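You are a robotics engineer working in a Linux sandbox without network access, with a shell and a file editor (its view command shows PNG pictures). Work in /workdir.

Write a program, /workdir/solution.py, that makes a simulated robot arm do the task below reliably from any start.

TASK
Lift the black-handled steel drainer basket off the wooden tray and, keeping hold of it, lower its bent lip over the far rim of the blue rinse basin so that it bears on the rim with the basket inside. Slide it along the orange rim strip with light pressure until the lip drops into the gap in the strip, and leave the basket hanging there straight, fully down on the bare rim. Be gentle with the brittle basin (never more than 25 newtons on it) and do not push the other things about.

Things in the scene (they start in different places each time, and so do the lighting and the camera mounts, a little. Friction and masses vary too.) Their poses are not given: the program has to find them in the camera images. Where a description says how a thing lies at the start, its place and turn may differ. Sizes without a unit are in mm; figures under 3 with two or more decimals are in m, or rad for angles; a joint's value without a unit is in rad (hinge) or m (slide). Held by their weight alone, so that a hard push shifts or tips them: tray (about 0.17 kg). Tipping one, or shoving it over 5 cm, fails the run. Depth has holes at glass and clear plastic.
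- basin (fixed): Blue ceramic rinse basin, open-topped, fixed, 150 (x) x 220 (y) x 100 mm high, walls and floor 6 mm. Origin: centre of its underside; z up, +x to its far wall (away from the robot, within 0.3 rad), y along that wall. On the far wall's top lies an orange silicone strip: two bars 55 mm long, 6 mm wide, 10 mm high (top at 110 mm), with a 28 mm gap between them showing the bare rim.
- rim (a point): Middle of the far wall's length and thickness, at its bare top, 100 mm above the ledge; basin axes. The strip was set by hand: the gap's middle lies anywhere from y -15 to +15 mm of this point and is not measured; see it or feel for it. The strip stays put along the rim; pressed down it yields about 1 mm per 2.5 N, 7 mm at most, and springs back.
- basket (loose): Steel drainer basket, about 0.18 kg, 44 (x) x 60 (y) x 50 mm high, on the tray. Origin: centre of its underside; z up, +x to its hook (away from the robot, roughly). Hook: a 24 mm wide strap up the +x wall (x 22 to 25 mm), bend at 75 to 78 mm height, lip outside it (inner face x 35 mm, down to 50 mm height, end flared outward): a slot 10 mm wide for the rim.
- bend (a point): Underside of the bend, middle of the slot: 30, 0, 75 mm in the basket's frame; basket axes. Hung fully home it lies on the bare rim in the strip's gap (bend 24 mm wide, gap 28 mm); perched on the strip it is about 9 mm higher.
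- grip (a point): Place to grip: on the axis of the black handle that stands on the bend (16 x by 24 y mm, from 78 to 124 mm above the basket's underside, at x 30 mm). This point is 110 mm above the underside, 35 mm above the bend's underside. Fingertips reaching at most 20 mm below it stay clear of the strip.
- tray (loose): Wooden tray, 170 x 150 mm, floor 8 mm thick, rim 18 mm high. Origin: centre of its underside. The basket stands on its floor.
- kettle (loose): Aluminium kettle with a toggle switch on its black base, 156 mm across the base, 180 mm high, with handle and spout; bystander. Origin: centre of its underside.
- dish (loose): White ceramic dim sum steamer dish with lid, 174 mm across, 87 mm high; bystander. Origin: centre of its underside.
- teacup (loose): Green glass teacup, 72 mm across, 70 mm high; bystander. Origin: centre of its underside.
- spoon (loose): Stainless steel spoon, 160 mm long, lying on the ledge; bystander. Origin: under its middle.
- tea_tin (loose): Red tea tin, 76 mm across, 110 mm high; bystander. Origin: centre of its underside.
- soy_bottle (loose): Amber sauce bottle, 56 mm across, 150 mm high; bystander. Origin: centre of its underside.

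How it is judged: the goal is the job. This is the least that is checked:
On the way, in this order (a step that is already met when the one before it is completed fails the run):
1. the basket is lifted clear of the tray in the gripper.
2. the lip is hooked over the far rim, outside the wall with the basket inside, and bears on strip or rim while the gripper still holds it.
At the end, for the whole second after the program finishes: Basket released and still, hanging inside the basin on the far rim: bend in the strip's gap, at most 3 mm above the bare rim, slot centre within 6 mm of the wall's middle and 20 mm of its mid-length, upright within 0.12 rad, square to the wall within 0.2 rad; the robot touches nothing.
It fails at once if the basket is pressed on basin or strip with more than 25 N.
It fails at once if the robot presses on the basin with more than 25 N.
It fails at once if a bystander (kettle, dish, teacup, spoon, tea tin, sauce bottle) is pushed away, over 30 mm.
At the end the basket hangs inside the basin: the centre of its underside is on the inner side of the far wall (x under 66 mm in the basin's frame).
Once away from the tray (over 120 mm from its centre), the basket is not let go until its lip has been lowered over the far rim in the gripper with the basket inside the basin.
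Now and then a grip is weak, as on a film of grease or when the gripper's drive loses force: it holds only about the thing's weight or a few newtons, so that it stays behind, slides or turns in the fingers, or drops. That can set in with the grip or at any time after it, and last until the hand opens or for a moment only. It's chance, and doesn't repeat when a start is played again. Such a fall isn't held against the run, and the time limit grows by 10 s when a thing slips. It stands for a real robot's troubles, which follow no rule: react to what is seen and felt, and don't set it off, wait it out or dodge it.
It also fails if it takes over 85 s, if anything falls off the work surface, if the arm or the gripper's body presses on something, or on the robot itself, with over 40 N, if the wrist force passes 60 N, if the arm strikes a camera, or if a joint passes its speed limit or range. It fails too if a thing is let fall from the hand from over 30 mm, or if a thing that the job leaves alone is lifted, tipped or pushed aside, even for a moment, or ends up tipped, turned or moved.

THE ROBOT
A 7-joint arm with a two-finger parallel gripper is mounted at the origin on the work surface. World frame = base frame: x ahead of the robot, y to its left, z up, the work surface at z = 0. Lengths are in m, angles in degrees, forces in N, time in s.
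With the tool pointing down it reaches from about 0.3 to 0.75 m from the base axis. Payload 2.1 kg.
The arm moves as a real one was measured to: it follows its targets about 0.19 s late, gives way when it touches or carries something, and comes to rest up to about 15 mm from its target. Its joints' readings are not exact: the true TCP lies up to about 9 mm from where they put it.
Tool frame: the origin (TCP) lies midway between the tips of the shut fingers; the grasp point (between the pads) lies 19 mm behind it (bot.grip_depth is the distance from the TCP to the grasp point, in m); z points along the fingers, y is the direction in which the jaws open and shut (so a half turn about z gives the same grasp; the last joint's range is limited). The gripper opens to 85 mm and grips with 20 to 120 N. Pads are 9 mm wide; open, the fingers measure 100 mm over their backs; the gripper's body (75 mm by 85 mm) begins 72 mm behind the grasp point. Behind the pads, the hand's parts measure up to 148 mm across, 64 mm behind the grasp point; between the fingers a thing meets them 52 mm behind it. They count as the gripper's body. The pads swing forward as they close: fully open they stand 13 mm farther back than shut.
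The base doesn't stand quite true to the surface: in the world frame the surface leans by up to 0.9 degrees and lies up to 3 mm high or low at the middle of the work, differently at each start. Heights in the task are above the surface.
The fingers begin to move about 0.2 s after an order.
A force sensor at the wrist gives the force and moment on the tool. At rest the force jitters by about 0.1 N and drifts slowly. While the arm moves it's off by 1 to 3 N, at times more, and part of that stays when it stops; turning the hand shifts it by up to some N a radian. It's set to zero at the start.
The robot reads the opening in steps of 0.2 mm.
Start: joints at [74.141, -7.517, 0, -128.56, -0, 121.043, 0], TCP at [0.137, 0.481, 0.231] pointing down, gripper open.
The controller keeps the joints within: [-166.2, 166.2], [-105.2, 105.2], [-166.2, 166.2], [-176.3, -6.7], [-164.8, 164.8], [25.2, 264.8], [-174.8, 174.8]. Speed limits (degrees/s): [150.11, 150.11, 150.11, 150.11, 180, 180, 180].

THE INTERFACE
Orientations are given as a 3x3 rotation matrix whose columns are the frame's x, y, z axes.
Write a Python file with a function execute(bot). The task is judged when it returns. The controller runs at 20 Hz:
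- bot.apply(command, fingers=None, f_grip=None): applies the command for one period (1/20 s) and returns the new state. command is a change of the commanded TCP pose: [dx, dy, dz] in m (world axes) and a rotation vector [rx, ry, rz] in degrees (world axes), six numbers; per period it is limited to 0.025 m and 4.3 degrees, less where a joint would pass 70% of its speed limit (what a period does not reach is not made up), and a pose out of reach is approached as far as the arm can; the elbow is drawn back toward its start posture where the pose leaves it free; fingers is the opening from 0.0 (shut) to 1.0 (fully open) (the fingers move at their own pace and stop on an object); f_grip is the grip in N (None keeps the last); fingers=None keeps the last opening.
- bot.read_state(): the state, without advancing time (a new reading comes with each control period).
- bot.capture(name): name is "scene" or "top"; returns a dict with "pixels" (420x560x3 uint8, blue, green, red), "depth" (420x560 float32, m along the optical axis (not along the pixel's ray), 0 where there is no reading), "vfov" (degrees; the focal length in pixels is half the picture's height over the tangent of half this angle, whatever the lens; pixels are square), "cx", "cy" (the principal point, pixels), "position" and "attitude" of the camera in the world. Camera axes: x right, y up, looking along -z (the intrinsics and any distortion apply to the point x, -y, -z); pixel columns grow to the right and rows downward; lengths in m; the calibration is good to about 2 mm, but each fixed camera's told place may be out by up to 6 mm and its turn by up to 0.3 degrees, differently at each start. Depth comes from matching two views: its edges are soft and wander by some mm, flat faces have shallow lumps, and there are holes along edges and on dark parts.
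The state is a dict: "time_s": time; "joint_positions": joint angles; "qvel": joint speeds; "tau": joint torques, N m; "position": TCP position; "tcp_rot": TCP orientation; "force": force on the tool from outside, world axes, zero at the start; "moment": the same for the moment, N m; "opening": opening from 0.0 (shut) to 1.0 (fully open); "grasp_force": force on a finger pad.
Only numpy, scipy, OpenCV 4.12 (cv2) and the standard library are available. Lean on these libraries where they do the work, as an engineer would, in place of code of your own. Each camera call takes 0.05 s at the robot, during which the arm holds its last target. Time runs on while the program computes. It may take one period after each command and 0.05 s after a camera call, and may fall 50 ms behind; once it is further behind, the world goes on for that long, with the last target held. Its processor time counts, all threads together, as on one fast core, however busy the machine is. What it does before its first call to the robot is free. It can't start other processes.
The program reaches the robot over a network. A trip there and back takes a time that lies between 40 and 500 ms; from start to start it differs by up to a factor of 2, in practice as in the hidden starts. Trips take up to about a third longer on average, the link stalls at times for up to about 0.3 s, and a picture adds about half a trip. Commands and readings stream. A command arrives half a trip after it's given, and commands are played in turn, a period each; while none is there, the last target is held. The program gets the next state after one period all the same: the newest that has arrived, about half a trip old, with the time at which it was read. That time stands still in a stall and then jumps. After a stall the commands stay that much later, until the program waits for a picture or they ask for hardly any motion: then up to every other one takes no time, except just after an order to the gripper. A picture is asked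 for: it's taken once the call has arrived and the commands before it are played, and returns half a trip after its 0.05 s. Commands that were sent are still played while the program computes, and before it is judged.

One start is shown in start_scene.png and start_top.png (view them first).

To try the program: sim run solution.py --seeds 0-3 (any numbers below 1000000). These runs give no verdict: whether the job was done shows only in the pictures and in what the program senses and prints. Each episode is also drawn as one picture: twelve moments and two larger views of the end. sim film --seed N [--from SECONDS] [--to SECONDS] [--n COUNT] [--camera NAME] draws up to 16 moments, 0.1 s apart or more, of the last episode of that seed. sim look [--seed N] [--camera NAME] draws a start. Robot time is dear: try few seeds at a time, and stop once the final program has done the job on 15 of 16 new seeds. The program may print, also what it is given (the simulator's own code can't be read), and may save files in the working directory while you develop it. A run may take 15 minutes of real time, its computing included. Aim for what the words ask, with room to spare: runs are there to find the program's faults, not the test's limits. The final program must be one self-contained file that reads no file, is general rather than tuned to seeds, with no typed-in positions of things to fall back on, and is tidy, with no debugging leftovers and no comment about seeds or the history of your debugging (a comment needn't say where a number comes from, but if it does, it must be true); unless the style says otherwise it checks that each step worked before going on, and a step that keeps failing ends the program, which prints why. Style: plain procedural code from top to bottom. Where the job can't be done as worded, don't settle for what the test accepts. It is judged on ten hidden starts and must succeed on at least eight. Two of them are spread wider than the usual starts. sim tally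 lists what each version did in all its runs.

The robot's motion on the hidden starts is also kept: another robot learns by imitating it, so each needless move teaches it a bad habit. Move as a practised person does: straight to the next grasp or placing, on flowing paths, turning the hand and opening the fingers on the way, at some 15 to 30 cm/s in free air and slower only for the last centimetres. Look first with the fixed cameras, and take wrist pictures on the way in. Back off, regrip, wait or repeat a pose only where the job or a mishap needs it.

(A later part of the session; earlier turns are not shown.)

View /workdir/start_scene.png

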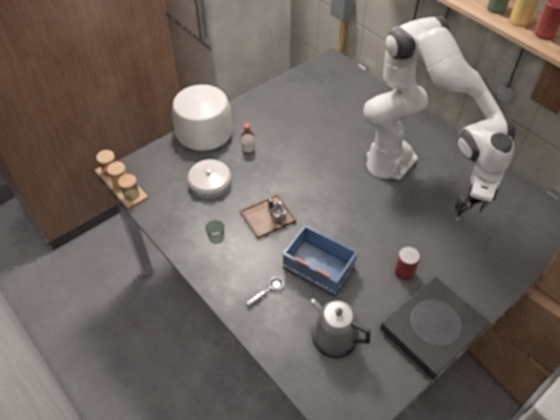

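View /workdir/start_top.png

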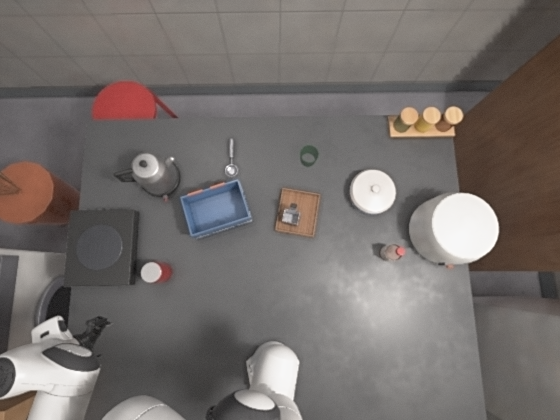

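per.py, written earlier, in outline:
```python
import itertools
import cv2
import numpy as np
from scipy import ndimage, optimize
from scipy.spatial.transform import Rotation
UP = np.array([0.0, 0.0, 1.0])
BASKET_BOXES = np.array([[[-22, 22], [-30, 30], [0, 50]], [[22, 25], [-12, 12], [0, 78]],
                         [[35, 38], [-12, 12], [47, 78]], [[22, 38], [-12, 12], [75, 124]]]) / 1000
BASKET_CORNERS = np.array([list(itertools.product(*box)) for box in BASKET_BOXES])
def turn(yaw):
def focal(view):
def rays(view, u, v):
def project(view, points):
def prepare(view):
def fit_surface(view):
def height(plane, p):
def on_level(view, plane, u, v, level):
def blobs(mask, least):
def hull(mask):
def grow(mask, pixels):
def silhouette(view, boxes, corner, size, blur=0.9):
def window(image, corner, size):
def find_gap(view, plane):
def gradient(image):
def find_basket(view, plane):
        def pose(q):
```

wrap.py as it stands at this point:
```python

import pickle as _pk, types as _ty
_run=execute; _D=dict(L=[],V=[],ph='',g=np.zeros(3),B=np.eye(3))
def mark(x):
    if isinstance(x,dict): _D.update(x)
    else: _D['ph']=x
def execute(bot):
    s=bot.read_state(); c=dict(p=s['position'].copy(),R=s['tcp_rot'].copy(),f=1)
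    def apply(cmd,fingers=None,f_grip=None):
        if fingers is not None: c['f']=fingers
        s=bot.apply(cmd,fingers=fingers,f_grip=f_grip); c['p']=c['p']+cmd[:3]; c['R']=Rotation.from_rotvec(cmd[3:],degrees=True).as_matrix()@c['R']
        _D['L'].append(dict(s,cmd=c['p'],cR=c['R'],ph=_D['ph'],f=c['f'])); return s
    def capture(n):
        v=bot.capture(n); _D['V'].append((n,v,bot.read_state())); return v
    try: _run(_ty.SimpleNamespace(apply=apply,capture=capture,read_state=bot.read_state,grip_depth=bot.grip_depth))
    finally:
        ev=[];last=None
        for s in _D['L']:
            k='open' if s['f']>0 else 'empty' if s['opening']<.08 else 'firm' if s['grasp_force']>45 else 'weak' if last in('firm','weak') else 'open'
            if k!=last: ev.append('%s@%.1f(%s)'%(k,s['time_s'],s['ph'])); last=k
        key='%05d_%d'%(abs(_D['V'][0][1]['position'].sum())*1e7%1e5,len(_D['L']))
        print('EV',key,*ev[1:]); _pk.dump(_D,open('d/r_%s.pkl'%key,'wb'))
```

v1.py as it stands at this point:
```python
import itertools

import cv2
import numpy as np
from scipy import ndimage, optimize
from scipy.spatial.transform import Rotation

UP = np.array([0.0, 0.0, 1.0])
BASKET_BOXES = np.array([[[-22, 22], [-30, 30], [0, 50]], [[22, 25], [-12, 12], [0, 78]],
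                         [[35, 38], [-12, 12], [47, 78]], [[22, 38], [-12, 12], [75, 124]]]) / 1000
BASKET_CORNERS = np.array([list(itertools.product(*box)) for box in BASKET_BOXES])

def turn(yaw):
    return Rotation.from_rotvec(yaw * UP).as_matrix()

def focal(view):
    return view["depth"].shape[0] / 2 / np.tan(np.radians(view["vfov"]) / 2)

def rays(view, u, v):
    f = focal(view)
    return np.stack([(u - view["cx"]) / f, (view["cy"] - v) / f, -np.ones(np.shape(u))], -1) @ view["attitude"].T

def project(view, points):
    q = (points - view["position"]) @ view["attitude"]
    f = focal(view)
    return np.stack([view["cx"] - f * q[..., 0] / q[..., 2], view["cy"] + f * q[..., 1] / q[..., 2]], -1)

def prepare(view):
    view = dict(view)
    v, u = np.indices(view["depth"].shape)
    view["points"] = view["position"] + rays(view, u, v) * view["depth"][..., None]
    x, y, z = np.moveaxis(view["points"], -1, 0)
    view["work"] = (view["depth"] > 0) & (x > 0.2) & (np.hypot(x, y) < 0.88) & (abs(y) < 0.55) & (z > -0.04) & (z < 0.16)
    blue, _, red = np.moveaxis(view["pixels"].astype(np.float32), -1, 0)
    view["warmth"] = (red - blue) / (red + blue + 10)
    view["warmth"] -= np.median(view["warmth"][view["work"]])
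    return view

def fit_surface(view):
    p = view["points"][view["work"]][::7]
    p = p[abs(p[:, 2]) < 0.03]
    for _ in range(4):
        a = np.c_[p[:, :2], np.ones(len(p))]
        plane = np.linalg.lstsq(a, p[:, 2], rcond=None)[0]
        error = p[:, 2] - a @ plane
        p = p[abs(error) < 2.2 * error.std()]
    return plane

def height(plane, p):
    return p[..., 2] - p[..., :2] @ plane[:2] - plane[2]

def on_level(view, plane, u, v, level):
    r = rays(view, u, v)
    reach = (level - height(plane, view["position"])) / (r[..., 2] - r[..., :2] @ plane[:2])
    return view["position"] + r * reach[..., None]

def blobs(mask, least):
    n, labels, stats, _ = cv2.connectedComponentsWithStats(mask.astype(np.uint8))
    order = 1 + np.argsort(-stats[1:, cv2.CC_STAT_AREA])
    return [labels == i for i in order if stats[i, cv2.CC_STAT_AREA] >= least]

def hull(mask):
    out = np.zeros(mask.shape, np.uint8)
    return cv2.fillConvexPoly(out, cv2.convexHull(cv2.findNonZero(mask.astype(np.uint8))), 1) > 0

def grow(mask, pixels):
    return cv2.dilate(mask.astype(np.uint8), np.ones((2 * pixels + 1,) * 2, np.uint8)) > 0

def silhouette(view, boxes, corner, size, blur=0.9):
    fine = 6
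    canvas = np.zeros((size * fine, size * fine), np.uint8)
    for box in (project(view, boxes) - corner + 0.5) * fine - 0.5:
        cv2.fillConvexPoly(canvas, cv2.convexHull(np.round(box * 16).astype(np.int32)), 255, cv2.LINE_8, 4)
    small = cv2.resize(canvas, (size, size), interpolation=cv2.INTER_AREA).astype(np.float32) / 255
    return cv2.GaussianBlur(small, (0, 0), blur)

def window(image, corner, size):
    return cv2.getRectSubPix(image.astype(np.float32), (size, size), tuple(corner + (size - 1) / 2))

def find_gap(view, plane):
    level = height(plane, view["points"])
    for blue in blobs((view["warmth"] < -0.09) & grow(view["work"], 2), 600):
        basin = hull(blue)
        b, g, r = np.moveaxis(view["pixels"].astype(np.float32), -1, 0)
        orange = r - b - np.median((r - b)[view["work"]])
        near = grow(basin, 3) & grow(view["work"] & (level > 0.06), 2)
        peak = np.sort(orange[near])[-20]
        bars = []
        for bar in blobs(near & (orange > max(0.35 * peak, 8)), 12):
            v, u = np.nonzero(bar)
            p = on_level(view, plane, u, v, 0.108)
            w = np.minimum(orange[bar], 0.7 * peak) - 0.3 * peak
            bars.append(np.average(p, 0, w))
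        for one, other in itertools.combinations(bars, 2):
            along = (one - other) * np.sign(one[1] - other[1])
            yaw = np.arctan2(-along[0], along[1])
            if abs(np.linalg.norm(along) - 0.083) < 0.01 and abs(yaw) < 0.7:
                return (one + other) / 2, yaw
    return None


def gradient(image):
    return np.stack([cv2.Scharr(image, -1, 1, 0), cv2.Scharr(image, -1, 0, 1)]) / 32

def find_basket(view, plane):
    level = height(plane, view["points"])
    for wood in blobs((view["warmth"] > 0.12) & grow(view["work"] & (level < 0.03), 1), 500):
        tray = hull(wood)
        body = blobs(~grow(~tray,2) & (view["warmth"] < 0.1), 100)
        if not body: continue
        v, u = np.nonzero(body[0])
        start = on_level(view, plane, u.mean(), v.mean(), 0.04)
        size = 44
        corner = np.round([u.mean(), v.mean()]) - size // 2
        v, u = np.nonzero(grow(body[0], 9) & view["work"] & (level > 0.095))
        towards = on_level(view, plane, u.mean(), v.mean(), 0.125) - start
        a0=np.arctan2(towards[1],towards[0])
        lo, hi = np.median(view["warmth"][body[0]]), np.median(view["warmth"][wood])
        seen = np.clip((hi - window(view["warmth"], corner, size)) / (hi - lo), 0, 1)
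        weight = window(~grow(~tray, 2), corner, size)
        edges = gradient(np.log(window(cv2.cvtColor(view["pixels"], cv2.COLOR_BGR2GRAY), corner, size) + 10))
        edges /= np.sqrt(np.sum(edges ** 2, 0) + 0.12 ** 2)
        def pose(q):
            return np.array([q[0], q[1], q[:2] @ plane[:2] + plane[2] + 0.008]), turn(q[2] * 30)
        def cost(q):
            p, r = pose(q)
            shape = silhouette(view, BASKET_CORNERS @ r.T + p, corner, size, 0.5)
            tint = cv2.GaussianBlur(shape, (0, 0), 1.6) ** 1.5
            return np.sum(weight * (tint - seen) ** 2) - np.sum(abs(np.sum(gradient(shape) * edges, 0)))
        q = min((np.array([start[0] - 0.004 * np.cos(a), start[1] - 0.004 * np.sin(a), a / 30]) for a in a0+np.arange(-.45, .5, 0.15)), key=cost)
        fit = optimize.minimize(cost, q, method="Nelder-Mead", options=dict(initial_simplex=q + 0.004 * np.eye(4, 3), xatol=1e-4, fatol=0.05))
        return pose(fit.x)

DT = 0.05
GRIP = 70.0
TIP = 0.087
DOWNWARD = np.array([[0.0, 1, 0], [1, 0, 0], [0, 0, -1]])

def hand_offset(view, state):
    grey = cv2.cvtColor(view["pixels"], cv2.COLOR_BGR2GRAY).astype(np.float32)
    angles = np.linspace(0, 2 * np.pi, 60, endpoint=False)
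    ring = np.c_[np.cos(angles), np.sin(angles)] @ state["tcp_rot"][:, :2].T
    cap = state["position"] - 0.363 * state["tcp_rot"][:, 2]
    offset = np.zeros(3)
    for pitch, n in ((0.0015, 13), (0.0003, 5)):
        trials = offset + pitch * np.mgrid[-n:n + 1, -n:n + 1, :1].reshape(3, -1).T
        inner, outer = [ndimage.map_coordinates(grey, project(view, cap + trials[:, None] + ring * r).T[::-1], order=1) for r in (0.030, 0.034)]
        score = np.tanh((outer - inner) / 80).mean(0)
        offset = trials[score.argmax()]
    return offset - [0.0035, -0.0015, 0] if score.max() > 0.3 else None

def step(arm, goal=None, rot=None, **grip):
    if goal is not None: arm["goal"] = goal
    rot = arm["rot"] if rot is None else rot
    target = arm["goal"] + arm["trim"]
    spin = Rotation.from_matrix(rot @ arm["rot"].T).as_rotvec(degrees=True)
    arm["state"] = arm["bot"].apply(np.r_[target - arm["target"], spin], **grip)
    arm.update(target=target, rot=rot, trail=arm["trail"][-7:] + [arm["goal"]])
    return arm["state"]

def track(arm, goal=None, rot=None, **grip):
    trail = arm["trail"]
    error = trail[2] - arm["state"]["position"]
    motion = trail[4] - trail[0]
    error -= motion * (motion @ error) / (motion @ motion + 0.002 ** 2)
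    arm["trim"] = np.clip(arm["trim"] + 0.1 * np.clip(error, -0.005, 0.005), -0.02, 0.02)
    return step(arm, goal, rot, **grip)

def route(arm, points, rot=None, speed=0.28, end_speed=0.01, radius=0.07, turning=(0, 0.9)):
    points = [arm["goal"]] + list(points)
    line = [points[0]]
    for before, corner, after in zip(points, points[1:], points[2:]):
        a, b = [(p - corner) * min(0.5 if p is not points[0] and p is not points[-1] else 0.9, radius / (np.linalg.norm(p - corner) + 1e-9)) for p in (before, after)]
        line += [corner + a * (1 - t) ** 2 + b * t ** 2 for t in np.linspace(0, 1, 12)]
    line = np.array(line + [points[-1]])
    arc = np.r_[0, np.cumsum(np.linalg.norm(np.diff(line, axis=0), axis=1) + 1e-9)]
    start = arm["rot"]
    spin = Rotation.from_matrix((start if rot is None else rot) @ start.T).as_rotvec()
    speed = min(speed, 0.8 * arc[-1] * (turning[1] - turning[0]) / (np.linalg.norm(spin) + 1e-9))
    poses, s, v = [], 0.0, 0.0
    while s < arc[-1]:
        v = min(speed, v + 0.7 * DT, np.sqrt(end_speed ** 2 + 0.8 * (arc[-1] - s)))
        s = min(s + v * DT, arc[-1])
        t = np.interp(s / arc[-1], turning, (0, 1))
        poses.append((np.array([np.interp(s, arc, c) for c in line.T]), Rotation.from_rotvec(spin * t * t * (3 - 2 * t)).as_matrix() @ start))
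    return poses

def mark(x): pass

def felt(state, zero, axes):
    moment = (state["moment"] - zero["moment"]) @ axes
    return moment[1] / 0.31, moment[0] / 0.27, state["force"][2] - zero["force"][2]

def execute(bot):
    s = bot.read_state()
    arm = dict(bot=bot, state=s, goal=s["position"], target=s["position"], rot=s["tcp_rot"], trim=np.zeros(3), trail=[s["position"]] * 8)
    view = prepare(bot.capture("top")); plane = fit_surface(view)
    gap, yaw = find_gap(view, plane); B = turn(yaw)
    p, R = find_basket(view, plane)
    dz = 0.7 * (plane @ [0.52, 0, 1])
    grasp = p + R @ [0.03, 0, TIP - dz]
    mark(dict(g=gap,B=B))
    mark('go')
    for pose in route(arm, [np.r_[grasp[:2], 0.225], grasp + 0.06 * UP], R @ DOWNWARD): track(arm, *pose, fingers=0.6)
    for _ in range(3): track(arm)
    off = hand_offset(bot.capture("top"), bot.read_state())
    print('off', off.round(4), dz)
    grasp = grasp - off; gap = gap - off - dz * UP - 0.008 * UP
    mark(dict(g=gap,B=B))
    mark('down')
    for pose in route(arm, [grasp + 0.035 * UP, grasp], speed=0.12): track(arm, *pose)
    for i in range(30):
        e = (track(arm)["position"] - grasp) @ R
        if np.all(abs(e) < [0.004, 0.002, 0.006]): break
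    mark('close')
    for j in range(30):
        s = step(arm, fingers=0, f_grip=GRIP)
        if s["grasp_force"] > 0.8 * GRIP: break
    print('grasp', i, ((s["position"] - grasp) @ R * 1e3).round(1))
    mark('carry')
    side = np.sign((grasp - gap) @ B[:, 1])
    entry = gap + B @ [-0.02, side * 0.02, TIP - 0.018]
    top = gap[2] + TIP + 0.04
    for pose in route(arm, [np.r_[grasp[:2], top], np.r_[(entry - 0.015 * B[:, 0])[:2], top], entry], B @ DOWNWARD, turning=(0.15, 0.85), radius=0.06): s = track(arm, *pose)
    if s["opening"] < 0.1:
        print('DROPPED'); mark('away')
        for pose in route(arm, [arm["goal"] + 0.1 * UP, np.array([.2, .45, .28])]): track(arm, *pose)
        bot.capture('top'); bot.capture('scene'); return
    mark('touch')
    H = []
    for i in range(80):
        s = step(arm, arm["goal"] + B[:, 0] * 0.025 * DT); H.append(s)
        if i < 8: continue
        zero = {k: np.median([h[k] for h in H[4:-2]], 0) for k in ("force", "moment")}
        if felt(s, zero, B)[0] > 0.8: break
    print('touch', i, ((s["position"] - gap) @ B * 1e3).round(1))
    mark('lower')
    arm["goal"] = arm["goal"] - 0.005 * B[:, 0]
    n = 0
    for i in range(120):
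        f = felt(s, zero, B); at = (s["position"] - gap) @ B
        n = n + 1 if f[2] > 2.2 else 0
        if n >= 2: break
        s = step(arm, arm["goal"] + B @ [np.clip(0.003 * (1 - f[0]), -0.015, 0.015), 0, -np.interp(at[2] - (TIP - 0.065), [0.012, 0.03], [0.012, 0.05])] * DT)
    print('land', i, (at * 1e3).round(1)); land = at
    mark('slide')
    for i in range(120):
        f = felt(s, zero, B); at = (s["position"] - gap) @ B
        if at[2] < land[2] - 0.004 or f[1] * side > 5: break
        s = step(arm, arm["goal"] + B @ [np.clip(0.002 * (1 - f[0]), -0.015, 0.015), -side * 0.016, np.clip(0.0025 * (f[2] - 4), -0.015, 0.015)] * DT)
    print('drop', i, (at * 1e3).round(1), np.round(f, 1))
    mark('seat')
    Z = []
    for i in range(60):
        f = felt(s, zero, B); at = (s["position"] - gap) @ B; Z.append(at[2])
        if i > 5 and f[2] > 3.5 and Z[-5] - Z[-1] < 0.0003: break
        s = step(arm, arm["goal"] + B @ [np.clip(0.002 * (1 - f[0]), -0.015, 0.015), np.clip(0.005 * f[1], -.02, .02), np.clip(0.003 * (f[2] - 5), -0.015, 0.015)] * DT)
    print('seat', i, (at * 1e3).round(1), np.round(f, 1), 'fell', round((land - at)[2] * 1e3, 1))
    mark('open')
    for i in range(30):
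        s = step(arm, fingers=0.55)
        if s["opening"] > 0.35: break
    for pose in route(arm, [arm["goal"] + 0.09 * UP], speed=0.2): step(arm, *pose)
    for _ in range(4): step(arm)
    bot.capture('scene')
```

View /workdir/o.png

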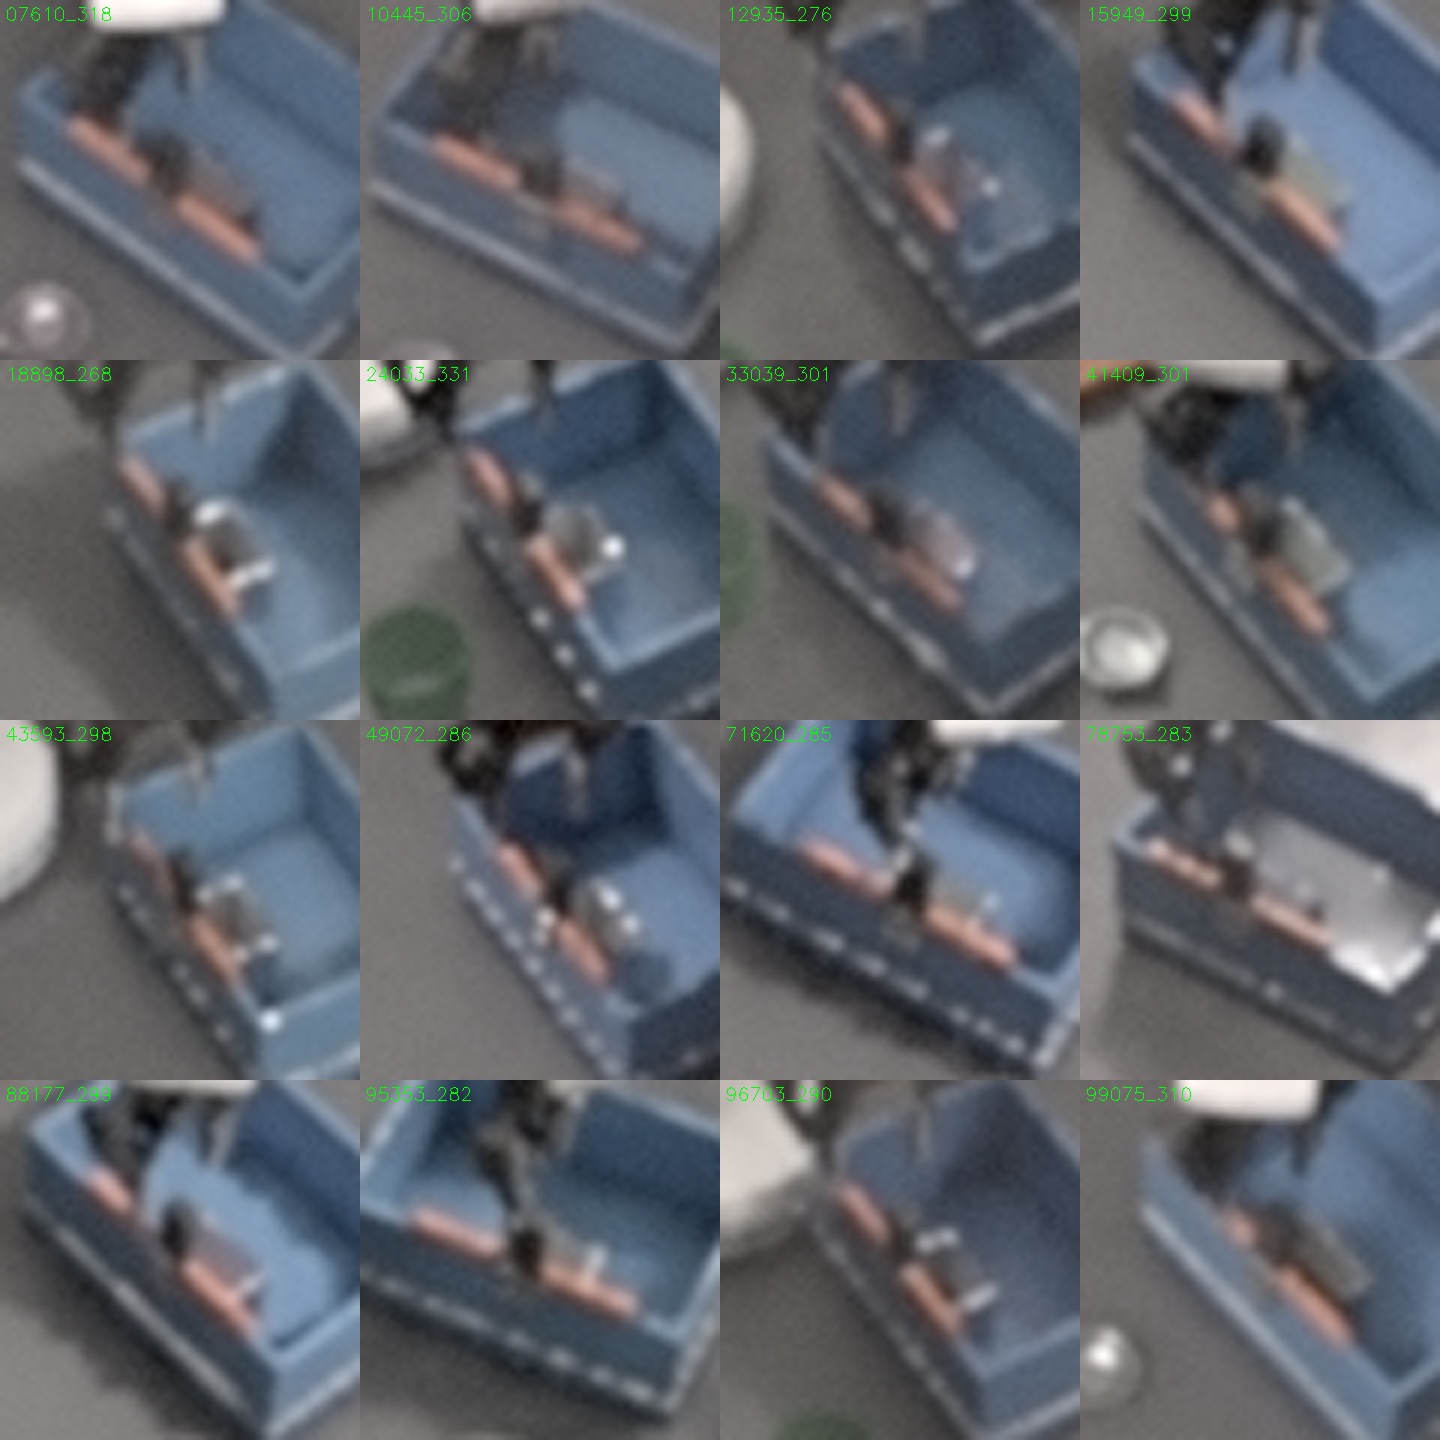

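```bash
cd /workdir; mkdir -p d/v1; mv d/r_* d/v1/
python3 - <<'E'
import pickle,glob,numpy as np
for f in sorted(glob.glob('d/c_*')):
    o=pickle.load(open(f,'rb'));t=o['p']+o['R']@[.03,0,.088]
    print(((o['V']['hover'][2]['position']-t-[0,0,.07])*1e3).round(1),((o['V']['down'][2]['position']-t)*1e3).round(1))
E
sed "s|        s=bot.apply(cmd,fingers=fingers|        if _D['ph']=='carry':\n            c['n']=c.get('n',0)+1\n            if c['n']>6+int(abs(_D['g'][0])*1e7)%30: fingers=0.23 if c.setdefault('m',c['n'])+8>c['n'] else 0\n        s=bot.apply(cmd,fingers=fingers|" wrap.py > w2.py; sed 's/if s\["opening"\] < 0.1:/if True:/' v1.py | cat - w2.py > dev.py; sim run dev.py --seeds 20-35 | grep -E "EV|rror"
cat > top.py <<'E'
from per import *
import pickle,sys
T=[]
for f in sys.argv[1:]:
    o=pickle.load(open(f,'rb'));c=[v[1] for v in o['V'] if v[0]=='top'][-1]
    im=cv2.resize(c['pixels'][140:280,170:380],None,fx=2.3,fy=2.3,interpolation=cv2.INTER_CUBIC)
    cv2.putText(im,f[-13:-4],(5,20),0,.6,(0,255,0));T.append(im)
while len(T)%4:T.append(T[0]*0)
cv2.imwrite('o.png',np.vstack([np.hstack(T[j:j+4]) for j in range(0,len(T),4)]))
E
mkdir -p d/drop; mv d/r_* d/drop; python3 top.py d/drop/*
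```

View /workdir/o.png

```text
[-6.5 -0.2 -1.2] [-3.4 -1.4 -2.1]
[-6.5 -0.6 -1.3] [-3.5 -1.1 -2.4]
[-2.5 -0.3 -3.6] [-3.  -0.5 -3.5]
[-1.4 -0.9 -3.2] [-2.2 -1.  -3.2]
[-1.2 -1.7 -2.8] [-2.1 -1.1 -3. ]
[-6.  -3.  -1.5] [-2.5 -2.5 -2.1]
[-0.2  1.7 -5.2] [-2.1  2.1 -4.6]
[-2.9 -1.2 -2.9] [-2.4 -1.8 -3.1]
[-1.4  0.4 -3.4] [-2.3  1.3 -3.8]
[ 0.9  1.5 -6.7] [-1.7  2.4 -6. ]
[-2.   0.7 -2.8] [-2.5  0.6 -3.6]
[-2.   0.7 -2.7] [-2.2  0.4 -3.6]
    EV 77172_182 firm@5.3(close) weak@6.9(carry) empty@7.4(away)
    EV 78500_208 firm@5.2(close) weak@6.4(carry) empty@6.9(carry)
    EV 15834_211 firm@6.2(close) weak@7.7(carry) empty@8.2(carry)
    EV 04949_181 firm@4.2(close) weak@5.4(carry) empty@5.9(carry)
    EV 37199_199 firm@5.5(close) weak@7.0(carry) empty@7.5(carry)
    EV 45939_177 firm@4.0(close) weak@5.5(carry) empty@6.0(carry)
    EV 69370_218 firm@5.5(close) weak@6.1(carry) empty@6.6(carry)
    EV 27265_206 firm@5.9(close) weak@7.7(carry) empty@8.2(carry)
    EV 83625_197 firm@4.6(close) weak@5.4(carry) empty@5.9(carry)
    EV 37498_199 firm@5.0(close) weak@6.9(carry)
    EV 95776_193 firm@4.4(close) weak@5.3(carry) empty@5.8(carry)
    EV 88360_209 firm@5.7(close) weak@7.7(carry)
    EV 72517_199 firm@5.3(close) weak@6.0(carry) empty@6.5(carry)
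    EV 80104_188 firm@5.2(close) weak@6.3(carry) empty@6.8(carry)
    EV 41242_179 firm@4.2(close) weak@6.4(away)
    EV 64152_194 firm@5.5(close) weak@7.3(carry) empty@7.8(away)
```

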